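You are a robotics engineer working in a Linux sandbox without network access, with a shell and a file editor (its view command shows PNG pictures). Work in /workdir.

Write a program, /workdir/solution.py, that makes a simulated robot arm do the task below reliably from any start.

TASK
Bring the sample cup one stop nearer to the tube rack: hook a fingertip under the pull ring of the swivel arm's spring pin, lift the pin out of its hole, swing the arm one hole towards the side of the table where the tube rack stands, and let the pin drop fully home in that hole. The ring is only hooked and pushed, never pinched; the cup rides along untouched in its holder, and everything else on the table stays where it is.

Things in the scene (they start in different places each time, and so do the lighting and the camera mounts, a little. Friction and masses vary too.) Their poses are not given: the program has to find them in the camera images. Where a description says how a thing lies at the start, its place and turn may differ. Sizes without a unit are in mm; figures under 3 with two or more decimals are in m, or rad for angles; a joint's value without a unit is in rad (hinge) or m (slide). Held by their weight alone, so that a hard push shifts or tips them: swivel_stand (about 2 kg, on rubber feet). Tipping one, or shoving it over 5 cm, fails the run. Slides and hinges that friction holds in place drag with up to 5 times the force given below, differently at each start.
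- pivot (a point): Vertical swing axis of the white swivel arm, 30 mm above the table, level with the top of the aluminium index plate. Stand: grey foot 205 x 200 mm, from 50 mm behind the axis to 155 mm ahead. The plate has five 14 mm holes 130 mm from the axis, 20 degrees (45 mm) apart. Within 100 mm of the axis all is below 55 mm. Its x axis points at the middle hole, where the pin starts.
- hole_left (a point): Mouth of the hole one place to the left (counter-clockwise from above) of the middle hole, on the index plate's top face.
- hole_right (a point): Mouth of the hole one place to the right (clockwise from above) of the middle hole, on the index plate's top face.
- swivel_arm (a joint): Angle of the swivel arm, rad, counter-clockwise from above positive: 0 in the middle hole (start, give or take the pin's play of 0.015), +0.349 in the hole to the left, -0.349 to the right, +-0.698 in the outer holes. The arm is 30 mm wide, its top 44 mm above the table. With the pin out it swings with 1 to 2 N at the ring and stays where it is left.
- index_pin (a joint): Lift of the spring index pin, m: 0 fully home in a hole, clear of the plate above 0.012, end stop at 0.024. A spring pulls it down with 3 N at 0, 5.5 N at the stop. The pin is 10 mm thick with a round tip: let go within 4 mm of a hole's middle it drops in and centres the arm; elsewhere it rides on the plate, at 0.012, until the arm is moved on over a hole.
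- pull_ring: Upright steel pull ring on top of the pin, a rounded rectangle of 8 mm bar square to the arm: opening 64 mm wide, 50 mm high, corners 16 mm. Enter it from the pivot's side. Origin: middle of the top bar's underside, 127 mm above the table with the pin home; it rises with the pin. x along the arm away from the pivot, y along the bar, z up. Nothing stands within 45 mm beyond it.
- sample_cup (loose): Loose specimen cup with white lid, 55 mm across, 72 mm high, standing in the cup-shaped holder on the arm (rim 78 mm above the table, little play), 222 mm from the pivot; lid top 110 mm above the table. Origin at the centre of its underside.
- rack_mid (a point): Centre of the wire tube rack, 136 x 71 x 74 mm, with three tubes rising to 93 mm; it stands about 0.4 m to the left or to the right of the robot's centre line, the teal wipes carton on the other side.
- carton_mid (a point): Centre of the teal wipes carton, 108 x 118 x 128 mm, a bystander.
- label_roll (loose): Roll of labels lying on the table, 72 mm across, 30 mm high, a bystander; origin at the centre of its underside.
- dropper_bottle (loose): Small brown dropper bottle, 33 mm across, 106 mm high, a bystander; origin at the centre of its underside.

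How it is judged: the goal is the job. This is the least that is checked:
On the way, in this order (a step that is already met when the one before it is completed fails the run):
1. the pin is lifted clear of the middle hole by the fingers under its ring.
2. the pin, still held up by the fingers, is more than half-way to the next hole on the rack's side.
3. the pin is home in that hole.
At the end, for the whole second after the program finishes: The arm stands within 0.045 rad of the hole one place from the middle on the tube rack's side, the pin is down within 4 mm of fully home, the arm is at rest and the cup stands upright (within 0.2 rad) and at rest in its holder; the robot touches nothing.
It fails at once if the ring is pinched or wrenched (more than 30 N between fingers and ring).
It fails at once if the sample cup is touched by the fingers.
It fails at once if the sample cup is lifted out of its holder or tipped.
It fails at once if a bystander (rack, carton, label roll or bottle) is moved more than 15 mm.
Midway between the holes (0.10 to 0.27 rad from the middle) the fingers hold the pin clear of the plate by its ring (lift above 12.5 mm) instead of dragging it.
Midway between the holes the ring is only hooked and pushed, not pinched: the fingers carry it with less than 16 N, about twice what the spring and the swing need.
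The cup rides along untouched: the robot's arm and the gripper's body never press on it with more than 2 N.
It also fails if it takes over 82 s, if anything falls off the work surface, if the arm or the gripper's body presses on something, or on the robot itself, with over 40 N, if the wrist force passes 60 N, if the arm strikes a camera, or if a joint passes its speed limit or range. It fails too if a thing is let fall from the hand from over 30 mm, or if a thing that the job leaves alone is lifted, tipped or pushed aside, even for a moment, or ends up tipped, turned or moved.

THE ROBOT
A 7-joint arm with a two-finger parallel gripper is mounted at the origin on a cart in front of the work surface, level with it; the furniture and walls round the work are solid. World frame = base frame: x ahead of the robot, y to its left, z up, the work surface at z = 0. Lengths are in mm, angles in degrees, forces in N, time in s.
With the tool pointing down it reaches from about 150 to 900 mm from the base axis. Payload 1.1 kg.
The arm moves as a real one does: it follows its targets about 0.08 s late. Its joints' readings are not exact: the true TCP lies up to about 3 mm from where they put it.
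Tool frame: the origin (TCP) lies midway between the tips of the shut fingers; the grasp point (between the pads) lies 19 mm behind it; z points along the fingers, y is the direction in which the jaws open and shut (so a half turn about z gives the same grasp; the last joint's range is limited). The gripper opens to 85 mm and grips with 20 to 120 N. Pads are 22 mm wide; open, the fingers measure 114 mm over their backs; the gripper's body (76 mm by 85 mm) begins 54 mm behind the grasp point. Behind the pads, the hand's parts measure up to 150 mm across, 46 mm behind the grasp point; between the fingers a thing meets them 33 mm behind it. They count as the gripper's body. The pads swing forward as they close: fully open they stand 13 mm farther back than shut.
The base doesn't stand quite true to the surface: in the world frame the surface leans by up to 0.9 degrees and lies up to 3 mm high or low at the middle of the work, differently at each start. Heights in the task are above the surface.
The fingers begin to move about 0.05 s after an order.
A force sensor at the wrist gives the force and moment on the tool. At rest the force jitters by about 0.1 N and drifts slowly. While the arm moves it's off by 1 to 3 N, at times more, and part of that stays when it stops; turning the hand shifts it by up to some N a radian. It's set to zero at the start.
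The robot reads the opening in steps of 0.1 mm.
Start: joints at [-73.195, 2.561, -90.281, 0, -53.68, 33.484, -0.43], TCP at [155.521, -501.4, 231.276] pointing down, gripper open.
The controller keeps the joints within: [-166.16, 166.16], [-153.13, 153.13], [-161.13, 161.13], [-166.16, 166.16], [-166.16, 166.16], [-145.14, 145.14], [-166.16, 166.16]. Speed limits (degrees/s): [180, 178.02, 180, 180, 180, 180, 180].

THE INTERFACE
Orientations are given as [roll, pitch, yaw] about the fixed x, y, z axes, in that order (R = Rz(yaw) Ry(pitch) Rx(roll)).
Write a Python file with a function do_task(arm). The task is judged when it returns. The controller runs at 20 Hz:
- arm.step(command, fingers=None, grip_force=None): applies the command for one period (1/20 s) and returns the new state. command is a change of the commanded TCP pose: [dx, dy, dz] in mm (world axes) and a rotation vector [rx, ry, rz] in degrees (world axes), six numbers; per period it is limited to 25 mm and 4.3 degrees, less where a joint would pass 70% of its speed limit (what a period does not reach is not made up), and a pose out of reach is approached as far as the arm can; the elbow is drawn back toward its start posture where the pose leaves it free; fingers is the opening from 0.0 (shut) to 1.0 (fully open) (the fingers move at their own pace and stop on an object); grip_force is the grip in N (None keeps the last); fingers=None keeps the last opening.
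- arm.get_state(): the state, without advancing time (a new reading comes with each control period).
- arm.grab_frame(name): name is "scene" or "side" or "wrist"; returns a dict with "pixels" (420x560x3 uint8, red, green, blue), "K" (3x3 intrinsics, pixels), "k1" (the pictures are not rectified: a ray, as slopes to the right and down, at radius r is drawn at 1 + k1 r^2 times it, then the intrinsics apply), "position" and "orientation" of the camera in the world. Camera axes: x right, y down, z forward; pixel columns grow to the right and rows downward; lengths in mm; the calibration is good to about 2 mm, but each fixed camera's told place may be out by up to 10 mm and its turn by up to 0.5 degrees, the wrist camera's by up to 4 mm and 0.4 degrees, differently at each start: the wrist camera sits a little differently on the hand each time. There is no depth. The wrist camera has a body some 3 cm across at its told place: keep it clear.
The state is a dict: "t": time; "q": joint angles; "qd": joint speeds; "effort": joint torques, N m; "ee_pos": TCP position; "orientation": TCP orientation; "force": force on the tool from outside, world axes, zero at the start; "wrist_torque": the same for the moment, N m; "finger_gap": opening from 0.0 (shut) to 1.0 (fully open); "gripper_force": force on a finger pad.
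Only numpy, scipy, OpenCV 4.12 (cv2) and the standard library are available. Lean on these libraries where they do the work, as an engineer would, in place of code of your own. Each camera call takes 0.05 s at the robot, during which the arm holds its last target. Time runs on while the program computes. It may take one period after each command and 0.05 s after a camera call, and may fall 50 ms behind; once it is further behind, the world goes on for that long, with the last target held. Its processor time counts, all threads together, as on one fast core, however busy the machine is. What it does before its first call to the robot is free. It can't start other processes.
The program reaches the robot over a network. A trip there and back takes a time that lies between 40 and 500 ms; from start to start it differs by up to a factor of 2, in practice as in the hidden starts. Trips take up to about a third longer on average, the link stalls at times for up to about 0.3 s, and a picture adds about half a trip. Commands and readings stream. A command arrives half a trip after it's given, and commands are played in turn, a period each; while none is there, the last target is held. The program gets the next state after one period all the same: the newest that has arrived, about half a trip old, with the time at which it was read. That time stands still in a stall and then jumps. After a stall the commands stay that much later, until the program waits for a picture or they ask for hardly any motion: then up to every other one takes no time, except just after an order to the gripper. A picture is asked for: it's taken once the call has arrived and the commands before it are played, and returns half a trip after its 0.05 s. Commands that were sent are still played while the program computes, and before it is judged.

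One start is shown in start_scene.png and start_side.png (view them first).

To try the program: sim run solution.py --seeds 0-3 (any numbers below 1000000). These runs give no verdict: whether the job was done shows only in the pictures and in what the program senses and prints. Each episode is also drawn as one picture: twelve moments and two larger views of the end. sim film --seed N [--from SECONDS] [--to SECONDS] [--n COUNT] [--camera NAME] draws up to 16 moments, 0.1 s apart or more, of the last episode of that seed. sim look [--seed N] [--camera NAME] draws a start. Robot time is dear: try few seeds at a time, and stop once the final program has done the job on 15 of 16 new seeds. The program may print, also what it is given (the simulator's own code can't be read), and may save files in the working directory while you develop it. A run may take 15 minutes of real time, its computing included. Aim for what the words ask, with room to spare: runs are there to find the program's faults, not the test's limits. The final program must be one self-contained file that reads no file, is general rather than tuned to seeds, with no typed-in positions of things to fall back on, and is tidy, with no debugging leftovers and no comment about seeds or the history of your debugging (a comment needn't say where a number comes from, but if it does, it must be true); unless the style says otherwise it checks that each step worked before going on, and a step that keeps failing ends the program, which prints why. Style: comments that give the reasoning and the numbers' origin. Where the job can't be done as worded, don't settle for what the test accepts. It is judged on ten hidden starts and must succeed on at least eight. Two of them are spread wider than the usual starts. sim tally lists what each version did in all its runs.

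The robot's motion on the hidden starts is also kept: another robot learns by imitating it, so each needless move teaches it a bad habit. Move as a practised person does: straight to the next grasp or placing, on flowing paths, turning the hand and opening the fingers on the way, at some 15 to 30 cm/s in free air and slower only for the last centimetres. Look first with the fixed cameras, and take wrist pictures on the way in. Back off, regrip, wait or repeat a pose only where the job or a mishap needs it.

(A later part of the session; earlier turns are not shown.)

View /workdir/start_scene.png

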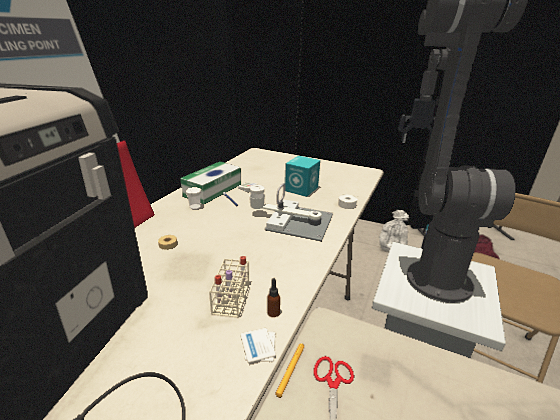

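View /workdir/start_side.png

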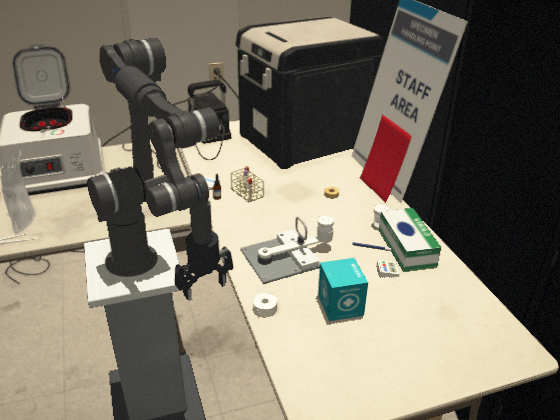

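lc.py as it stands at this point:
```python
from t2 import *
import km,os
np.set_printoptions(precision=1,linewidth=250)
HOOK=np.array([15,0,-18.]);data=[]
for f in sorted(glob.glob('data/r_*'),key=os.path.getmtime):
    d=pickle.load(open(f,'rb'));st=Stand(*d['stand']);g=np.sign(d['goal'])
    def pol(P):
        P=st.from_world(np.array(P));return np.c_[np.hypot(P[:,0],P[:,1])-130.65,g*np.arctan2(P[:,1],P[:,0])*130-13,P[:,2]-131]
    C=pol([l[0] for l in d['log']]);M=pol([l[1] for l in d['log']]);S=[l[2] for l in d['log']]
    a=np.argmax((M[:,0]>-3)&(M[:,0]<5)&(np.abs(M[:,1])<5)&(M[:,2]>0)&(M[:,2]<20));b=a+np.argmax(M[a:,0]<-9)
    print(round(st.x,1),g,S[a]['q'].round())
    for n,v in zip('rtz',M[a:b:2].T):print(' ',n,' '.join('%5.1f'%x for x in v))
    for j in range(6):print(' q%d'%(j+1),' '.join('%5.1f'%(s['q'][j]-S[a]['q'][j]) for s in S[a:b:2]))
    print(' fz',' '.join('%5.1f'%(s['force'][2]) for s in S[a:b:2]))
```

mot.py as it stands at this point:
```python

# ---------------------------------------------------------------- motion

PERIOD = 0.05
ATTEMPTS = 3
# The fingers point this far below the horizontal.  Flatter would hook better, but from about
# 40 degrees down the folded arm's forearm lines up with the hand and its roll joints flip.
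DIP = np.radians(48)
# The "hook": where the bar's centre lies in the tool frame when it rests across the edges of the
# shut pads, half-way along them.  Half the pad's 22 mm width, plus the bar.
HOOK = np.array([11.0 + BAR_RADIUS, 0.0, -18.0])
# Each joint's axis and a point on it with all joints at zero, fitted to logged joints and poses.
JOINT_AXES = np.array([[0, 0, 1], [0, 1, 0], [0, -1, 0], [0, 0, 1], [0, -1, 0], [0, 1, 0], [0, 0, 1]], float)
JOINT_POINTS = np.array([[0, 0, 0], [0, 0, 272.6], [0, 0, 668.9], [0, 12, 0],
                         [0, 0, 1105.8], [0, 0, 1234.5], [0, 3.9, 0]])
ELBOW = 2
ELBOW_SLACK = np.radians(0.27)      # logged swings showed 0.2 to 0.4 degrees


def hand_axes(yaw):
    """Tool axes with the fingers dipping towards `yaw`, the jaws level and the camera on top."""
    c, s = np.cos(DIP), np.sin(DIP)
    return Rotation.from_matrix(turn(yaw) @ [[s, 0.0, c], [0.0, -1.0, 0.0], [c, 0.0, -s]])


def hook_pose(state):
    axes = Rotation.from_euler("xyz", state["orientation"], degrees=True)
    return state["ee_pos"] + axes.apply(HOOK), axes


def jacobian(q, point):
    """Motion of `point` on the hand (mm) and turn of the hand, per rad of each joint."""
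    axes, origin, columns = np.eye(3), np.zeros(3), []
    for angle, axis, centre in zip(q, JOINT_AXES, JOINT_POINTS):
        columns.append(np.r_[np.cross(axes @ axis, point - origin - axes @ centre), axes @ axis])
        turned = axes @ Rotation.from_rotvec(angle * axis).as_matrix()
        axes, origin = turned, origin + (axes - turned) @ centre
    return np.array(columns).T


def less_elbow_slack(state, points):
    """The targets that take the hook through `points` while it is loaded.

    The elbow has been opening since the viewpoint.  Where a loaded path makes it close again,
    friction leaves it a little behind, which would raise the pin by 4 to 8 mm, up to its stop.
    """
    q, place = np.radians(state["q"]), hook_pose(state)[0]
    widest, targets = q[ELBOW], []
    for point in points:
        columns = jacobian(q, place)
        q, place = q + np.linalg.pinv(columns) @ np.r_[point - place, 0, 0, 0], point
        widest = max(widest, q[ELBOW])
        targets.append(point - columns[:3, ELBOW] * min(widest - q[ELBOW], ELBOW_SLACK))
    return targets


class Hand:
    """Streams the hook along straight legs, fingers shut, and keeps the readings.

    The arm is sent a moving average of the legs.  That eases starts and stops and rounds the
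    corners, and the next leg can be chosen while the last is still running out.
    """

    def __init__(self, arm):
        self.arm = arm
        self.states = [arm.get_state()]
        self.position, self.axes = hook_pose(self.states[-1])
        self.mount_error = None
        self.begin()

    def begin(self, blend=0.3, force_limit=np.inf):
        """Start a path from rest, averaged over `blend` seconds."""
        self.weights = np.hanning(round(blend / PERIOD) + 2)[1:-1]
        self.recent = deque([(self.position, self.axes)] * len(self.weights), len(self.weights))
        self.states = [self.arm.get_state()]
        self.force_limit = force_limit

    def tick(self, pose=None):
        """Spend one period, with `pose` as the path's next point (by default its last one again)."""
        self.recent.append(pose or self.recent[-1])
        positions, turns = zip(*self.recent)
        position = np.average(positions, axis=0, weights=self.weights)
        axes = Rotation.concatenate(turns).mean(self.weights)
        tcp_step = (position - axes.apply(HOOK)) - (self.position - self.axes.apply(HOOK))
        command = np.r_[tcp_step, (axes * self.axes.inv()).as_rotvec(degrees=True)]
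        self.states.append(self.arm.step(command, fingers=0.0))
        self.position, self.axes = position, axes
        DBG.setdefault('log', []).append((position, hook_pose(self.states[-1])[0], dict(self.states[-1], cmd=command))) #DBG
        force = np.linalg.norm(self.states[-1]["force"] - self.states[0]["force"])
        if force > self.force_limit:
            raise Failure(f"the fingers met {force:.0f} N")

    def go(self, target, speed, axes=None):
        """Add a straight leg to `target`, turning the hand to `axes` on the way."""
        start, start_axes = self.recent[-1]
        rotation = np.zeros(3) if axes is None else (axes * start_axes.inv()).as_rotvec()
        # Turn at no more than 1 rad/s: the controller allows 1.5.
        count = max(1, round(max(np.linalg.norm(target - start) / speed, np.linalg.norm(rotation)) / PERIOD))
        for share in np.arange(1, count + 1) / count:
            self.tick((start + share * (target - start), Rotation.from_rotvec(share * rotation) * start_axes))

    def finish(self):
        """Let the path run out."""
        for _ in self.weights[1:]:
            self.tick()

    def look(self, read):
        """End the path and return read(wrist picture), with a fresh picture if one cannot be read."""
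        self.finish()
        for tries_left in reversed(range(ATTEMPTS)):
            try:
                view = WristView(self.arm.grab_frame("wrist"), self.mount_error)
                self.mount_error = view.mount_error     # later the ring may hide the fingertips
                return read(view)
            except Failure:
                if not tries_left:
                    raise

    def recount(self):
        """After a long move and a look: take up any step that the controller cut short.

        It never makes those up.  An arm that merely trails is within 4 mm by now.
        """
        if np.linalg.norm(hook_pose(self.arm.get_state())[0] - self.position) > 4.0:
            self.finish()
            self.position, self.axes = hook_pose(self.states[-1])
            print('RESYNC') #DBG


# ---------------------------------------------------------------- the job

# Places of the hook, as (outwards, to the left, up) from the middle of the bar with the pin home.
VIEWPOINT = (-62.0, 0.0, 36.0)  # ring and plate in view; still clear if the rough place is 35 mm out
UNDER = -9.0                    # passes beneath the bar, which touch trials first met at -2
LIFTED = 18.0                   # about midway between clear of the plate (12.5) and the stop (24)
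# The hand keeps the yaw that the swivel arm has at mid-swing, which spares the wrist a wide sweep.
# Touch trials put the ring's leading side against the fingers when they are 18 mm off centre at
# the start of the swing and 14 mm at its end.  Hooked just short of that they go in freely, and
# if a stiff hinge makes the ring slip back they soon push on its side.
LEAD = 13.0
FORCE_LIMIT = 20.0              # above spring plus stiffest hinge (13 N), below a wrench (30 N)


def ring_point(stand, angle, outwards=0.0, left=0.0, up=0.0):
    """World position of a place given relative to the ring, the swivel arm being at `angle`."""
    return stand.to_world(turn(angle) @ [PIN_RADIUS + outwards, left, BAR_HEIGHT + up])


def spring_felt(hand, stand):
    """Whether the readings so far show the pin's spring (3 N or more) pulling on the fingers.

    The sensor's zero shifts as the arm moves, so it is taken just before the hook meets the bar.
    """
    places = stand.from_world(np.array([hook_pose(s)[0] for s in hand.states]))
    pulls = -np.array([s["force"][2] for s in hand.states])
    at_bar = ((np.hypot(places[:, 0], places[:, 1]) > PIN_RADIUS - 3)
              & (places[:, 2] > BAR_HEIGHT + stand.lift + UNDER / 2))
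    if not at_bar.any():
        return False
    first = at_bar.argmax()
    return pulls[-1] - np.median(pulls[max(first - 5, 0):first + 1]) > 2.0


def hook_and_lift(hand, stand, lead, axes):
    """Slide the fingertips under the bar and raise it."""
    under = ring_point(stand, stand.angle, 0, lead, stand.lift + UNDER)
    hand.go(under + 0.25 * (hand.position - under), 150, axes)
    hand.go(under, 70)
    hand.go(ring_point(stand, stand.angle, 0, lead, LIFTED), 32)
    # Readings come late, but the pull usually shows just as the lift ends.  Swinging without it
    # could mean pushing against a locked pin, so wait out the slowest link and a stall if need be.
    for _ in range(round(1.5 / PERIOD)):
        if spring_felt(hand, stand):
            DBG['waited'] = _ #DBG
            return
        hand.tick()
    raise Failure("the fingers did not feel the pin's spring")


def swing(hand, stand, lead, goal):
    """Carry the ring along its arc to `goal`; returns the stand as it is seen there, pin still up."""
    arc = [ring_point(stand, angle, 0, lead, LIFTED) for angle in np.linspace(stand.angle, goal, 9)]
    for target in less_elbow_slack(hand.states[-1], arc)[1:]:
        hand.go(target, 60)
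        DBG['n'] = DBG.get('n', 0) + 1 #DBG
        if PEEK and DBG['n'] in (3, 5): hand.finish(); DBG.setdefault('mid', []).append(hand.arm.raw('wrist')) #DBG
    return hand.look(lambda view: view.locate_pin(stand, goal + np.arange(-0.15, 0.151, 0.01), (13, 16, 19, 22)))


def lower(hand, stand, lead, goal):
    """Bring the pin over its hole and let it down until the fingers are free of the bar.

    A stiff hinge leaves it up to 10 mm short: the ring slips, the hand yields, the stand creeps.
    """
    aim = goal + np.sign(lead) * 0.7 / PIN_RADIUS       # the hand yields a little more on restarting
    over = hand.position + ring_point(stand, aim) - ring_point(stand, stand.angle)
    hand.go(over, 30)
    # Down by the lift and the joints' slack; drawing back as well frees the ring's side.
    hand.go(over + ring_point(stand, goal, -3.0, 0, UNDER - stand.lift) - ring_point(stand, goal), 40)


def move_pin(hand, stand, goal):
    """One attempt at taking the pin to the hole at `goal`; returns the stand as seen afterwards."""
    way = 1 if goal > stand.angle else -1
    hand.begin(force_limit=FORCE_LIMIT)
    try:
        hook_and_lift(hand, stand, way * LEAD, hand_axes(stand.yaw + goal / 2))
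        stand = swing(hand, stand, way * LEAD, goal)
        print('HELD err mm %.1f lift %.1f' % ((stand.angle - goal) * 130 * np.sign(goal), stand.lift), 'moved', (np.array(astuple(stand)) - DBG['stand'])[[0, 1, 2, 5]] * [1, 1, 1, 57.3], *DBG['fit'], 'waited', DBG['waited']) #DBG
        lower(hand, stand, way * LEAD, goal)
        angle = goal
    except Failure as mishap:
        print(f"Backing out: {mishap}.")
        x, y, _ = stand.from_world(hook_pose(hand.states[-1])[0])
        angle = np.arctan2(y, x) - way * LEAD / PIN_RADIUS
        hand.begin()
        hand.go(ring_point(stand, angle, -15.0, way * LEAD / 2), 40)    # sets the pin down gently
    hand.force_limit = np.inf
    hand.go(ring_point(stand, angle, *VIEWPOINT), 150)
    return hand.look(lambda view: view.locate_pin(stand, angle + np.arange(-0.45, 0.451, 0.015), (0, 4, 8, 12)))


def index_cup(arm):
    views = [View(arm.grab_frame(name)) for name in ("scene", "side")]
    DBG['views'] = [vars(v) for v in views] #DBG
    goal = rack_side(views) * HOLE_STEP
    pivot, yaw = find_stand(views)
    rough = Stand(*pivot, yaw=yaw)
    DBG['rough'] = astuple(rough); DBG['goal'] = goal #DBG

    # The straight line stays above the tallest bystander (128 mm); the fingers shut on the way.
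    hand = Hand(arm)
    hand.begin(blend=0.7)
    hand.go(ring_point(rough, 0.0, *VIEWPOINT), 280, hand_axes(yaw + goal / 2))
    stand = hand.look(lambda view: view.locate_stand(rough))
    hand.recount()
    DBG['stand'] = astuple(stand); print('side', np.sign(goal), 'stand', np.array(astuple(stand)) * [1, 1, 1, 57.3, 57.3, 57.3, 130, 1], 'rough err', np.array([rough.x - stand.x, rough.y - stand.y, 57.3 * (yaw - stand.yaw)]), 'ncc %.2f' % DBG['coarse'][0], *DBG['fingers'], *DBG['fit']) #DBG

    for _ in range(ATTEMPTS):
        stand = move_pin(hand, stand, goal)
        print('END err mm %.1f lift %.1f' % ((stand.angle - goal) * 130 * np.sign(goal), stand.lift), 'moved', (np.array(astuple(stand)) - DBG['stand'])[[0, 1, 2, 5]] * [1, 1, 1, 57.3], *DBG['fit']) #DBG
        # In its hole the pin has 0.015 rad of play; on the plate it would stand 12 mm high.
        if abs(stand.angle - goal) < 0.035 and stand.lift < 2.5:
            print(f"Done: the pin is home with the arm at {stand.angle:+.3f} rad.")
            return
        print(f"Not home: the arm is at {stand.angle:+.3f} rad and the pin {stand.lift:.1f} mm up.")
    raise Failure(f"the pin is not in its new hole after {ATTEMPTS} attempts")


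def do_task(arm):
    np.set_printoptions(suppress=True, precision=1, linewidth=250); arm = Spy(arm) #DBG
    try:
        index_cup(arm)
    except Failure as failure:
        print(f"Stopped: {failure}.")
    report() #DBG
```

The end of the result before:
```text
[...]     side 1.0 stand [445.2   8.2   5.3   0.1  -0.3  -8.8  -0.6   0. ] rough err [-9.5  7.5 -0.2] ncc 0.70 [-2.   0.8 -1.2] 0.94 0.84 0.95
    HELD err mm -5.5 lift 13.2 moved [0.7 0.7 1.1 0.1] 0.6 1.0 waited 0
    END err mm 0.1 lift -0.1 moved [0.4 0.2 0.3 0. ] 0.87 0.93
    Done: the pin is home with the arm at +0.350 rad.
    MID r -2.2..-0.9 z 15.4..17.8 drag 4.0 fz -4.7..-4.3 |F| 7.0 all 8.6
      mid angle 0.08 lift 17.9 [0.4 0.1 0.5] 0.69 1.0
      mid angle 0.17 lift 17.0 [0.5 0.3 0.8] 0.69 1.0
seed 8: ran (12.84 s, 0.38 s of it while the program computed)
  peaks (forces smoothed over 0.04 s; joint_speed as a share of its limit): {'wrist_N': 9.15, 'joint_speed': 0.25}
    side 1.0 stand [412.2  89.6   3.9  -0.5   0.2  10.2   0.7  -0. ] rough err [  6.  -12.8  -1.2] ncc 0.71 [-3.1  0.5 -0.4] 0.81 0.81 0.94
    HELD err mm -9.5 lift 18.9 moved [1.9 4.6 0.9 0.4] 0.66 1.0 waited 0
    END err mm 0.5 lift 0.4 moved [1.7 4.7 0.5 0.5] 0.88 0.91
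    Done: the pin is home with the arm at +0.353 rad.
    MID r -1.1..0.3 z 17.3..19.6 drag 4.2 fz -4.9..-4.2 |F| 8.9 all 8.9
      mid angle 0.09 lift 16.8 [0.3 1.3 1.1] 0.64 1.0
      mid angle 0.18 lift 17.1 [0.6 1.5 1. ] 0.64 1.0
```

```bash
cd /workdir; sed -i "s/for j in range(6):print.*/for j in (1,2,4,5):print(' q%d'%(j+1),' '.join('%5.2f'%(s['q'][j]-S[a]['q'][j]) for s in S[a:b:2]))\n    for j in (1,2):print(' e%d'%(j+1),' '.join('%5.1f'%(s['effort'][j]) for s in S[a:b:2]))\n    for n,v in zip(('cr','ct','cz'),C[a-8:b-8:2].T):print('',n,' '.join('%5.1f'%x for x in v))/" lc.py; python3 lc.py
```

```text
440.8 1.0 [ -18.   -8. -129.   50.  -36.    1.  -79.]
  r  -0.5  -0.4  -0.3  -0.3  -0.3  -0.2   0.3  -1.2  -1.3  -1.4  -1.5  -2.0  -1.9  -1.9  -1.9  -1.7  -1.7  -1.6  -1.6  -1.6  -1.6  -1.6  -2.0  -1.9  -1.7  -1.7  -1.9  -3.4
  t  -1.5  -1.4  -1.2  -0.9  -0.4   0.8   3.8  19.3  19.3  19.3  19.4  20.7  30.5  30.5  30.5  30.6  32.9  46.2  46.2  46.2  46.3  47.5  49.2  49.7  50.0  50.0  49.9  50.3
  z   1.2   5.1   8.4  11.5  15.2  17.6  19.2  16.0  15.9  15.8  15.6  14.9  15.1  15.1  15.1  15.2  15.2  15.5  15.5  15.5  15.4  15.0  13.3  11.4   9.1   5.9   1.4  -1.4
 q2  0.00 -0.39 -0.73 -1.04 -1.43 -1.77 -2.10 -3.38 -3.38 -3.38 -3.38 -3.55 -4.56 -4.56 -4.56 -4.58 -4.88 -6.53 -6.53 -6.53 -6.53 -6.61 -6.66 -6.65 -6.48 -6.20 -5.78 -5.66
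 q3  0.00  0.21  0.41  0.60  0.82  0.85  0.74 -0.62 -0.63 -0.64 -0.66 -0.85 -1.59 -1.59 -1.59 -1.60 -1.82 -3.00 -3.00 -3.00 -3.00 -3.09 -3.32 -3.69 -3.99 -4.29 -4.72 -5.06
 q5  0.00 -0.23 -0.44 -0.66 -0.91 -1.02 -1.06 -1.15 -1.15 -1.15 -1.15 -1.15 -1.15 -1.15 -1.15 -1.15 -1.15 -1.22 -1.22 -1.22 -1.22 -1.22 -1.13 -0.72 -0.35  0.07  0.61  0.72
 q6  0.00  0.15  0.28  0.42  0.56  0.57  0.53 -0.59 -0.60 -0.61 -0.61 -0.85 -1.31 -1.31 -1.31 -1.35 -1.57 -2.35 -2.35 -2.35 -2.35 -2.35 -2.39 -2.39 -2.40 -2.40 -2.40 -2.28
 e2 -26.5 -26.4 -26.5 -26.7 -27.0 -27.4 -27.8 -21.6 -20.6 -20.0 -25.0 -30.2 -21.2 -20.4 -21.5 -29.1 -29.1 -21.8 -21.9 -21.9 -25.5 -23.6 -16.9   2.2  -1.0  -0.7  -2.7 -27.0
 e3  27.7  27.5  27.9  28.2  27.5  20.1  14.7  16.8  16.8  16.8  16.1  15.1  18.9  19.4  19.3  16.3  16.3  18.6  18.5  18.7  17.4  17.1  16.9  16.5  17.4  15.4  14.9  13.5
 cr  -0.0  -0.0  -0.0  -0.0  -0.0  -0.0  -0.5  -1.4  -1.7  -1.7  -1.6  -1.6  -1.6  -1.6  -1.5  -1.5  -1.5  -1.5  -1.5  -1.4  -1.3  -1.3  -1.2  -1.2  -1.6  -2.2  -2.7  -3.3
 ct  -0.2  -0.2  -0.2  -0.2  -0.2  -0.1   1.7   6.0  11.4  16.3  18.4  18.7  20.8  25.6  29.3  30.1  30.9  34.5  40.1  45.0  47.1  47.4  48.3  49.7  50.1  50.2  50.2  50.3
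 cz  -0.3   2.9   6.1   9.3  12.4  15.5  16.8  15.9  15.2  15.1  15.1  15.1  15.1  15.1  15.1  15.1  15.1  15.1  15.1  15.1  15.1  15.1  15.0  13.5   9.9   5.8   1.7  -2.5
 fz  -3.7  -3.6  -4.2  -4.3  -4.6  -5.1  -4.0  -4.3  -4.2  -4.1  -4.3  -3.8  -4.0  -4.1  -4.0  -3.8  -3.3  -3.9  -3.9  -3.8  -3.8  -4.0  -3.6  -3.4  -2.9  -0.7   0.3   0.9
426.8 -1.0 [   8.  -13. -134.  -46.  -31.   -2.   67.]
  r  -0.8  -0.6  -0.6  -0.5  -0.4   0.7   0.7   0.7   0.7   0.7   0.6   0.6   0.6   0.6   0.6   0.3   0.3   0.3   0.3   0.3   0.3   0.3   0.5   0.4   0.3   0.4   0.4   0.4   0.3   0.3  -3.5
  t  -0.2  -0.2  -0.3  -0.2   0.0  15.8  15.8  15.8  15.8  15.8  27.1  27.1  27.1  27.1  27.3  44.3  44.3  44.3  44.3  44.3  45.3  46.6  48.1  50.1  50.4  50.4  50.4  50.3  50.3  50.7  52.1
  z   0.4   5.4   8.9  12.0  15.7  19.6  19.6  19.6  19.6  19.6  19.7  19.7  19.7  19.7  19.7  19.5  19.5  19.5  19.5  19.4  19.3  19.2  18.8  17.2  15.2  12.2   8.8   4.3   0.8  -2.7  -6.7
 q2  0.00 -0.52 -0.88 -1.19 -1.57 -3.01 -3.01 -3.01 -3.01 -3.01 -3.92 -3.92 -3.92 -3.92 -3.95 -5.49 -5.49 -5.49 -5.49 -5.49 -5.57 -5.68 -5.79 -5.82 -5.79 -5.58 -5.29 -4.90 -4.58 -4.27 -4.37
 q3  0.00  0.33  0.58  0.82  1.06  0.52  0.52  0.52  0.52  0.52  0.01  0.01  0.01  0.01 -0.01 -0.85 -0.85 -0.85 -0.85 -0.85 -0.89 -0.96 -1.07 -1.25 -1.69 -2.09 -2.49 -2.99 -3.37 -3.76 -4.27
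 q5  0.00 -0.53 -0.92 -1.24 -1.57 -2.05 -2.05 -2.05 -2.05 -2.05 -2.40 -2.40 -2.40 -2.40 -2.40 -3.08 -3.08 -3.08 -3.08 -3.08 -3.08 -3.08 -3.08 -3.04 -2.45 -1.86 -1.24 -0.45  0.21  0.85  1.03
 q6  0.00  0.00  0.01  0.07  0.12 -1.48 -1.48 -1.48 -1.48 -1.48 -2.50 -2.50 -2.50 -2.50 -2.54 -3.98 -3.98 -3.98 -3.98 -3.98 -4.01 -4.08 -4.25 -4.35 -4.35 -4.35 -4.35 -4.34 -4.24 -4.04 -3.46
 e2 -25.1 -24.9 -25.1 -25.4 -25.8 -23.3 -23.3 -23.3 -23.3 -25.9 -22.8 -22.8 -22.8 -23.8 -26.6 -21.7 -21.6 -21.7 -21.6 -24.3 -24.6 -23.6 -21.2 -13.7   2.0  -0.5  -1.3  -1.3  -1.1  -5.2 -44.8
 e3  28.4  28.7  29.5  29.9  28.4  18.1  18.2  18.3  18.2  17.4  18.2  18.1  18.0  17.8  17.2  18.7  18.7  18.6  18.7  17.7  18.0  18.4  17.7  17.0  17.2  17.4  17.3  17.1  16.7  13.7  14.3
 cr  -0.0  -0.0  -0.0  -0.0  -0.2  -1.1  -1.9  -2.0  -2.0  -2.0  -2.0  -2.0  -1.9  -1.9  -1.9  -1.9  -1.9  -1.8  -1.8  -1.7  -1.6  -1.2  -1.1  -1.3  -1.7  -2.1  -2.5  -2.9  -3.3  -5.3 -12.9
 ct  -0.2  -0.2  -0.2  -0.2   0.7   4.8  10.9  16.0  18.1  18.4  20.5  25.2  28.9  29.7  30.5  34.2  39.8  44.7  46.8  47.0  48.1  50.6  52.4  52.9  53.0  53.0  53.1  53.1  53.2  52.9  51.6
 cz   4.5   7.7  10.9  14.0  16.5  16.4  15.4  15.0  15.0  15.0  15.0  15.0  15.0  15.0  15.0  15.0  15.0  15.0  15.0  15.0  15.0  14.9  13.4   9.9   5.8   1.8  -2.3  -6.4 -10.4 -12.5  -7.6
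 fz  -3.6  -4.0  -4.6  -4.9  -4.7  -4.8  -5.0  -4.9  -4.9  -4.9  -5.0  -4.9  -4.9  -4.9  -5.0  -4.9  -5.0  -5.0  -5.0  -5.0  -5.0  -5.2  -4.2  -4.5  -4.1  -3.8  -3.4  -3.4  -3.4   0.3  -0.7
502.8 1.0 [  16.   -2. -123.  -37.  -27.   -5.   50.]
  r  -0.4  -0.3  -0.2  -0.2  -0.1   0.0  -0.6  -0.4  -0.4  -0.3  -0.2  -0.2  -0.2  -0.2  -0.2  -0.4  -0.5  -0.8  -0.8  -0.8  -0.8  -0.7  -0.1   0.6   0.7   0.6   0.5   0.3  -0.5  -5.4
  t   0.4   0.2   0.1  -0.0  -0.1  -0.0   2.9  16.2  16.2  16.2  17.2  28.8  28.8  28.8  28.9  30.7  35.7  45.4  45.4  45.4  45.5  46.8  47.5  47.4  47.5  47.6  47.7  47.9  48.7  49.9
  z   1.0   5.3   8.7  12.4  15.4  17.7  19.0  18.6  18.5  18.4  18.4  18.1  18.0  18.0  18.1  18.1  18.0  17.5  17.5  17.5  17.5  17.0  15.8  14.3  11.1   7.8   3.9   0.3  -2.0  -0.3
 q2  0.00 -0.40 -0.70 -1.03 -1.28 -1.42 -1.41 -0.79 -0.78 -0.76 -0.71 -0.30 -0.30 -0.30 -0.30 -0.23 -0.09  0.15  0.15  0.15  0.17  0.27  0.51  0.78  1.07  1.35  1.69  2.00  2.05  1.11
 q3  0.00  0.26  0.47  0.71  0.91  1.13  1.30  1.64  1.65  1.65  1.67  1.88  1.88  1.88  1.88  1.93  2.01  2.12  2.12  2.12  2.14  2.15  2.15  2.12  1.89  1.65  1.36  1.09  0.74  0.04
 q5  0.00 -0.35 -0.63 -0.96 -1.22 -1.44 -1.57 -1.57 -1.57 -1.56 -1.56 -1.56 -1.56 -1.56 -1.57 -1.65 -1.72 -1.93 -1.93 -1.93 -1.99 -2.05 -2.05 -1.99 -1.81 -1.63 -1.41 -1.21 -1.09 -1.22
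 q6  0.00  0.16  0.28  0.42  0.55  0.81  1.22  1.65  1.65  1.65  1.67  2.22  2.22  2.22  2.22  2.35  2.66  3.10  3.10  3.10  3.10  3.11  3.11  3.04  2.82  2.61  2.37  2.16  1.83  1.57
 e2 -32.3 -31.8 -32.0 -32.3 -30.7 -27.2  -8.7 -11.8 -11.7 -11.1 -10.6 -12.8 -12.9 -12.7 -11.1 -11.5 -12.5 -13.1 -13.1 -12.6 -11.9 -11.0 -11.5 -12.1 -11.6 -12.0 -11.9 -13.9 -45.5 -53.2
 e3  28.6  28.7  29.1  29.5  29.7  30.1  31.4  30.8  30.8  31.3  32.0  32.7  32.8  32.8  33.5  33.1  33.0  33.6  33.6  33.8  33.5  31.8  23.7  20.0  20.5  20.2  19.5  18.7  12.4  12.7
 cr  -0.0  -0.0  -0.0  -0.0  -0.0  -0.0  -0.0  -0.1  -0.1  -0.0  -0.0  -0.0  -0.1  -0.0  -0.0  -0.0  -0.0  -0.1  -0.1  -0.0  -0.0   0.0   0.2   0.1  -0.4  -0.8  -1.2  -1.6  -2.1  -4.1
 ct   0.1   0.1   0.1   0.1   0.1   0.2   2.3   7.2  12.7  16.3  17.1  17.9  21.5  26.2  28.2  28.5  30.6  35.4  40.9  44.5  45.3  45.8  47.4  48.6  48.7  48.8  48.9  48.9  49.0  48.8
 cz  -0.3   2.9   6.1   9.3  12.4  15.5  17.6  18.0  18.0  18.0  18.0  18.0  18.0  18.0  18.0  18.0  18.0  18.0  18.0  18.0  18.0  18.0  17.5  15.0  11.2   7.3   3.4  -0.5  -4.4  -6.5
 fz  -4.2  -4.6  -4.5  -5.0  -4.9  -5.3  -5.4  -5.1  -5.0  -4.9  -4.9  -5.2  -5.1  -5.2  -5.1  -4.9  -5.0  -4.8  -5.0  -4.9  -4.6  -4.5  -4.2  -4.1  -3.2  -3.4  -2.9  -2.8  -0.1  -0.9
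445.2 1.0 [  -3.  -12. -130.    7.  -31.  -10.   -9.]
  r  -1.1  -1.0  -0.9  -0.9  -0.8  -0.9  -0.9  -0.9  -0.9  -1.8  -1.9  -2.0  -2.1  -2.2  -2.2  -2.7  -2.7  -2.7  -2.7  -2.7  -2.7  -2.7  -2.7  -2.7  -3.1  -3.2  -3.3  -3.4  -6.8
  t  -0.9  -1.2  -1.4  -1.3  -1.0  15.6  15.6  15.6  15.6  27.3  27.5  27.7  27.9  28.0  29.2  46.7  46.7  46.7  46.7  46.6  47.1  49.0  51.0  52.0  52.4  52.4  52.5  52.9  53.3
  z   1.3   5.4   8.3  11.7  15.1  17.8  17.8  17.8  17.8  16.4  16.1  15.9  15.7  15.6  15.4  14.5  14.5  14.5  14.5  14.5  14.4  14.1  13.5  12.7   9.7   5.9   2.6   0.0   0.5
 q2  0.00 -0.43 -0.73 -1.08 -1.42 -1.61 -1.61 -1.61 -1.61 -1.82 -1.82 -1.82 -1.82 -1.82 -1.82 -2.31 -2.31 -2.31 -2.31 -2.31 -2.31 -2.35 -2.35 -2.35 -2.19 -1.86 -1.55 -1.36 -2.00
 q3  0.00  0.20  0.34  0.52  0.70  0.87  0.87  0.87  0.87  0.30  0.24  0.20  0.18  0.17  0.13 -0.64 -0.64 -0.64 -0.64 -0.64 -0.67 -0.76 -0.90 -1.06 -1.46 -1.80 -2.09 -2.41 -2.79
 q5  0.00 -0.28 -0.48 -0.70 -0.93 -1.14 -1.14 -1.14 -1.14 -0.83 -0.79 -0.77 -0.77 -0.77 -0.73 -0.35 -0.35 -0.35 -0.35 -0.35 -0.30 -0.23 -0.09  0.07  0.58  1.01  1.39  1.72  1.37
 q6  0.00  0.32  0.55  0.82  1.08  1.14  1.14  1.14  1.14  1.03  0.98  0.96  0.94  0.94  0.94  1.56  1.56  1.56  1.56  1.57  1.65  1.80  1.92  1.92  1.85  1.55  1.31  0.94  0.64
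 e2 -25.9 -25.9 -26.2 -26.3 -25.0 -25.2 -25.3 -25.3 -25.3 -25.4 -25.4 -25.2 -25.1 -25.2 -27.3 -25.2 -25.2 -25.3 -25.2 -26.0 -26.9 -25.4 -19.0  -7.3  -2.5  -4.0  -4.9 -24.2 -48.2
 e3  29.0  29.3  29.9  30.3  30.7  27.8  27.8  27.7  27.6  18.7  18.6  18.4  18.3  18.2  18.0  19.8  19.8  19.8  19.9  19.1  19.3  19.4  19.5  19.7  18.7  18.3  17.9  14.6  13.9
 cr  -0.0  -0.0  -0.0  -0.0  -0.0  -0.1  -0.2  -0.3  -0.3  -0.4  -1.0  -1.8  -2.2  -2.2  -2.3  -2.4  -2.4  -2.4  -2.3  -2.3  -2.0  -1.7  -1.9  -2.4  -2.9  -3.5  -4.3  -8.9 -19.0
 ct  -0.6  -0.6  -0.6  -0.4   1.6   6.6  12.2  15.8  16.6  17.5  21.2  26.0  28.2  28.5  30.6  35.6  41.3  44.9  45.8  46.2  48.2  50.7  51.9  52.1  52.2  52.3  52.3  51.6  49.4
 cz   6.1   9.3  12.4  15.5  17.6  18.0  17.9  17.6  17.6  17.5  16.8  15.7  15.1  15.1  15.0  14.9  14.9  14.9  14.9  14.9  14.9  14.3  11.8   7.8   3.8  -0.2  -3.9  -3.3   3.8
 fz  -4.0  -4.0  -4.4  -4.4  -5.2  -5.1  -5.1  -5.0  -5.0  -4.9  -4.7  -4.9  -5.0  -5.0  -4.9  -4.7  -4.7  -4.6  -4.7  -4.8  -4.9  -5.2  -4.6  -4.4  -3.3  -3.8  -2.8   1.6  -0.8
412.2 1.0 [   3.  -15. -133.   29.  -32.   -8.  -40.]
  r  -0.6  -0.5  -0.5  -0.4  -0.3  -0.5  -1.1  -1.1  -1.1  -1.1  -1.1  -0.7  -0.7  -0.7  -0.7  -0.2   0.3   0.3   0.3   0.3   0.2   0.3   0.6   1.0   0.9   0.8   0.9   0.7   0.6   1.0  -0.0  -5.3
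  t   0.4   0.4   0.5   0.5   0.7   2.5  18.2  18.2  18.2  18.2  18.7  29.2  29.2  29.2  29.5  31.7  45.5  45.5  45.5  45.5  46.1  48.3  51.1  53.5  55.3  55.4  55.7  56.4  56.6  56.4  56.5  55.4
  z   2.4   5.5   9.3  12.7  16.1  17.4  17.3  17.3  17.3  17.3  17.4  18.1  18.1  18.1  18.1  18.9  19.5  19.5  19.5  19.5  19.3  19.1  18.8  18.6  17.3  15.9  12.3   8.1   3.4   0.3  -3.6  -5.4
 q2  0.00 -0.33 -0.72 -1.06 -1.39 -1.56 -1.87 -1.87 -1.87 -1.87 -1.90 -2.23 -2.23 -2.23 -2.25 -2.37 -3.01 -3.01 -3.01 -3.01 -3.04 -3.12 -3.20 -3.24 -3.24 -3.20 -2.92 -2.57 -2.15 -1.81 -1.58 -2.19
 q3  0.00  0.20  0.45  0.67  0.90  1.02  1.11  1.11  1.11  1.11  1.11  1.11  1.11  1.11  1.11  1.11  0.76  0.76  0.76  0.76  0.73  0.68  0.61  0.55  0.41  0.14 -0.23 -0.57 -0.94 -1.23 -1.64 -2.25
 q5  0.00 -0.26 -0.58 -0.86 -1.13 -1.30 -1.97 -1.97 -1.97 -1.97 -1.97 -2.38 -2.38 -2.38 -2.38 -2.42 -2.91 -2.91 -2.91 -2.91 -2.91 -2.91 -2.94 -2.95 -2.95 -2.67 -2.16 -1.73 -1.18 -0.67 -0.22 -0.25
 q6  0.00  0.16  0.36  0.54  0.65  0.65 -0.52 -0.52 -0.52 -0.52 -0.56 -1.33 -1.33 -1.33 -1.33 -1.55 -2.62 -2.62 -2.62 -2.62 -2.62 -2.66 -2.74 -2.86 -3.02 -3.20 -3.50 -3.74 -4.00 -4.27 -4.42 -4.20
 e2 -23.6 -23.6 -23.8 -23.8 -21.7 -23.1 -23.4 -23.3 -23.3 -25.0 -24.7 -23.4 -23.3 -24.1 -25.0 -25.4 -22.4 -22.4 -22.3 -24.0 -23.7 -23.4 -23.0 -21.3  -8.9   1.7   0.5  -2.4  -1.5   0.9 -23.6 -48.5
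 e3  28.8  29.2  29.7  30.1  29.8  29.9  29.6  29.6  29.6  28.9  28.3  26.2  26.3  25.8  24.4  21.1  19.3  19.3  19.2  18.6  18.9  19.3  19.9  19.0  18.5  18.3  17.8  18.5  17.2  14.4  13.0  14.9
 cr  -0.0  -0.0  -0.0  -0.0  -0.0  -0.0  -0.1  -0.1  -0.0  -0.0  -0.0  -0.0  -0.1  -0.0  -0.0  -0.0  -0.2  -0.6  -1.0  -1.1  -1.1  -1.0  -0.6  -0.1   0.3   0.2  -0.1  -0.6  -1.0  -1.4  -1.8  -3.8
 ct   0.7   0.7   0.7   0.7   0.7   1.5   5.0  10.5  15.2  17.3  17.6  19.6  24.3  27.8  28.6  29.4  33.0  38.6  43.6  45.7  45.9  47.0  49.5  52.4  54.8  55.9  56.1  56.1  56.2  56.3  56.4  56.1
 cz   1.3   4.5   7.7  10.9  14.0  16.8  17.9  18.0  18.0  18.0  18.0  18.0  18.0  18.0  18.0  18.0  17.8  17.3  16.6  16.3  16.3  16.3  16.3  16.3  15.7  13.2   9.3   5.4   1.4  -2.6  -6.6  -8.7
 fz  -3.9  -3.9  -4.2  -4.5  -4.5  -4.7  -4.6  -4.6  -4.7  -4.6  -4.6  -4.4  -4.4  -4.3  -4.6  -5.0  -4.6  -4.6  -4.5  -4.6  -4.4  -4.9  -4.6  -4.3  -3.8  -3.3  -3.2  -3.4  -2.6   2.9   0.5  -0.5
```

```bash
cd /workdir; python3 - <<'E'
s=open('mot.py').read()
a=s.index("# Each joint's axis");b=s.index('\n\ndef hand_axes');s=s[:a]+s[b:]
a=s.index("def jacobian");b=s.index('class Hand');s=s[:a]+s[b:]
s=s.replace('''    arc = [ring_point(stand, angle, 0, lead, LIFTED) for angle in np.linspace(stand.angle, goal, 9)]
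    for target in less_elbow_slack(hand.states[-1], arc)[1:]:
        hand.go(target, 60)
''','''    for angle in np.linspace(stand.angle, goal, 9)[1:]:
        hand.go(ring_point(stand, angle, 0, lead, LIFTED), 60)
''')
s=s.replace('''LIFTED = 18.0                   # about midway between clear of the plate (12.5) and the stop (24)
''','''# The pin must stay between clear of the plate (12.5) and its stop (24).  Aim below the middle: a
# loaded joint that reverses during the swing lags, which in trials raised the pin by up to 8 mm.
LIFTED = 16.5
''')
s=s.replace('''    aim = goal + np.sign(lead) * 0.7 / PIN_RADIUS       # the hand yields a little more on restarting
''','').replace('ring_point(stand, aim)','ring_point(stand, goal)').replace('def lower(hand, stand, lead, goal)','def lower(hand, stand, goal)').replace('lower(hand, stand, way * LEAD, goal)','lower(hand, stand, goal)')
open('mot.py','w').write(s)
E
mv data/r_* old/;(cat vis.py fine.py mot.py spy.py; echo PEEK=0) > dev.py; R(){ sim run dev.py --seeds $1 | grep -v -e drawn -e printed -e ' run$'; }; R 2 | tee /tmp/o; grep -q Traceback /tmp/o || R 12-20
```

```text
seed 2: ran (11.79 s, 0.27 s of it while the program computed)
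  peaks (forces smoothed over 0.04 s; joint_speed as a share of its limit): {'wrist_N': 9.62, 'joint_speed': 0.38}
    side -1.0 stand [426.8 -27.2   0.9   0.4  -0.2 -13.7   0.2   0. ] rough err [-5.  23.3 -1.3] ncc 0.68 [-3.6  1.9 -2.4] 0.83 0.74 0.96
    HELD err mm -6.8 lift 23.9 moved [ 0.9 -2.5 -1.4 -0.4] 0.53 0.97 waited 1
    END err mm 0.7 lift 0.1 moved [ 1.2 -3.  -0.4 -0.5] 0.7 0.95
    Done: the pin is home with the arm at -0.354 rad.
    MID r 2.4..2.5 z 20.7..21.1 drag 5.6 fz -5.1..-4.5 |F| 8.0 all 9.7
seed 12: ran (11.7 s, 0.29 s of it while the program computed)
  peaks (forces smoothed over 0.04 s; joint_speed as a share of its limit): {'wrist_N': 10.79, 'joint_speed': 0.35}
    side -1.0 stand [491.2 121.8   6.1  -0.   -0.9 -10.3  -0.1  -0. ] rough err [-10.5  -3.5   1.3] ncc 0.67 [-1.3  2.  -1.4] 0.84 0.9 0.97
    HELD err mm -3.9 lift 20.2 moved [ 0.3 -1.8 -0.2 -0.3] 0.63 0.9 waited 4
    END err mm 0.9 lift -0.7 moved [ 0.5 -1.2  0.3 -0.2] 0.86 0.91
    Done: the pin is home with the arm at -0.356 rad.
    MID r 0.6..0.9 z 18.6..19.8 drag 4.1 fz -4.3..-3.7 |F| 6.4 all 11.6
seed 13: ran (11.82 s, 0.28 s of it while the program computed)
  peaks (forces smoothed over 0.04 s; joint_speed as a share of its limit): {'wrist_N': 10.35, 'joint_speed': 0.36}
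    side -1.0 stand [476.4 117.    6.4  -0.1   0.1  -7.7  -0.9   0. ] rough err [-5.8 -1.3 -1.3] ncc 0.65 [-2.4  4.1 -1.1] 0.74 0.83 0.91
    HELD err mm -3.8 lift 20.1 moved [ 0.2 -1.3 -0.4 -0.3] 0.59 0.9 waited 2
    END err mm 1.2 lift -0.6 moved [ 0.6 -1.1  0.2 -0.2] 0.86 0.92
    Done: the pin is home with the arm at -0.359 rad.
    MID r 0.6..1.2 z 18.4..19.5 drag 3.4 fz -6.1..-4.3 |F| 7.1 all 9.8
seed 14: ran (11.45 s, 0.24 s of it while the program computed)
  peaks (forces smoothed over 0.04 s; joint_speed as a share of its limit): {'wrist_N': 10.03, 'joint_speed': 0.23}
    side -1.0 stand [ 443.2 -146.7    3.6   -0.5   -0.2   13.     0.7    0. ] rough err [-2.   3.3 -1. ] ncc 0.72 [-4.   3.  -0.7] 0.87 0.7 0.88
    HELD err mm -2.4 lift 18.6 moved [-0.2  0.2 -0.8  0. ] 0.41 0.87 waited 1
    END err mm -0.4 lift 0.4 moved [ 1.5 -1.  -0.9  0. ] 0.75 0.88
    Done: the pin is home with the arm at -0.346 rad.
    MID r -0.6..-0.5 z 17.1..17.9 drag 4.3 fz -6.0..-4.7 |F| 7.6 all 10.2
seed 15: ran (12.22 s, 0.29 s of it while the program computed)
  peaks (forces smoothed over 0.04 s; joint_speed as a share of its limit): {'wrist_N': 8.15, 'joint_speed': 0.44}
    side -1.0 stand [432.5 171.2   4.5   0.9   0.1 -15.    0.3  -0. ] rough err [-8.2 -2.6 -0. ] ncc 0.67 [-1.4 -1.7 -2.2] 1.0 0.84 0.96
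    HELD err mm -0.2 lift 19.5 moved [-0.5 -1.3 -0.3  0.1] 0.64 0.91 waited 0
    END err mm 1.4 lift 0.2 moved [-0.4 -0.1  0.2  0.1] 0.82 0.92
    Done: the pin is home with the arm at -0.360 rad.
seed 16: ran (11.4 s, 0.28 s of it while the program computed)
  peaks (forces smoothed over 0.04 s; joint_speed as a share of its limit): {'wrist_N': 9.09, 'joint_speed': 0.3}
    side -1.0 stand [498.2  19.9   7.7  -0.5  -0.   -4.7   0.4  -0. ] rough err [-0.4  8.1 -1.3] ncc 0.73 [-4.2  1.2 -1.9] 0.83 0.81 0.95
    HELD err mm -10.3 lift 24.7 moved [ 1.5 -3.5 -1.8 -0.9] 0.62 0.93 waited 0
    END err mm 0.3 lift 0.2 moved [ 2.3 -5.6 -0.5 -1.1] 0.82 0.96
    Done: the pin is home with the arm at -0.351 rad.
    MID r 2.2..2.6 z 20.3..21.0 drag 5.3 fz -6.1..-5.1 |F| 9.2 all 9.3
seed 17: ran (10.92 s, 0.26 s of it while the program computed)
  peaks (forces smoothed over 0.04 s; joint_speed as a share of its limit): {'wrist_N': 8.78, 'joint_speed': 0.38}
    side -1.0 stand [426.3  42.2   6.7   0.5  -0.4  -4.2  -0.6  -0. ] rough err [-1.  -6.7 -1.8] ncc 0.62 [ 0.2  1.4 -1.7] 0.77 0.82 0.94
    HELD err mm -5.3 lift 18.2 moved [ 1.8 -2.3  0.1 -0.3] 0.62 0.93 waited 0
    END err mm 0.5 lift -0.1 moved [ 2.  -2.1 -0.1 -0.3] 0.85 0.94
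    Done: the pin is home with the arm at -0.353 rad.
    MID r 1.9..2.4 z 19.9..20.8 drag 3.7 fz -7.3..-5.2 |F| 8.8 all 9.2
seed 18: ran (11.9 s, 0.16 s of it while the program computed)
  peaks (forces smoothed over 0.04 s; joint_speed as a share of its limit): {'wrist_N': 9.41, 'joint_speed': 0.21}
    side 1.0 stand [485.9 -55.9   4.8   0.   -0.8 -14.    0.9   0. ] rough err [-4.1 12.  -1. ] ncc 0.76 [-4.   2.5 -3.3] 0.78 0.8 0.93
    HELD err mm -7.5 lift 18.7 moved [2.4 2.4 0.3 0.3] 0.51 0.97 waited 1
    END err mm -0.9 lift 0.9 moved [ 2.7  2.3 -0.4  0.2] 0.8 0.93
    Done: the pin is home with the arm at +0.342 rad.
    MID r -1.2..-0.9 z 15.7..16.4 drag 5.3 fz -4.9..-4.2 |F| 9.2 all 9.4
seed 19: ran (11.95 s, 0.15 s of it while the program computed)
  peaks (forces smoothed over 0.04 s; joint_speed as a share of its limit): {'wrist_N': 10.54, 'joint_speed': 0.26}
    side 1.0 stand [443.8 -17.5   3.2   0.4  -0.9 -14.7  -0.5  -0. ] rough err [-2.   3.6 -0.3] ncc 0.78 [-3.2 -0.1  0. ] 0.79 0.88 0.95
    HELD err mm -9.8 lift 17.6 moved [ 0.4  1.1 -0.   0. ] 0.55 0.97 waited 2
    END err mm -2.0 lift 0.6 moved [2.2 2.2 0.  0. ] 0.81 0.93
    Done: the pin is home with the arm at +0.334 rad.
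    MID r -1.1..-0.9 z 17.0..17.7 drag 5.3 fz -5.5..-4.9 |F| 9.5 all 10.6
seed 20: ran (6.81 s, 0.12 s of it while the program computed)
  peaks (forces smoothed over 0.04 s; joint_speed as a share of its limit): {'wrist_N': 2.43, 'joint_speed': 0.23}
    Stopped: the wrist picture does not match the ring and the index plate.
```

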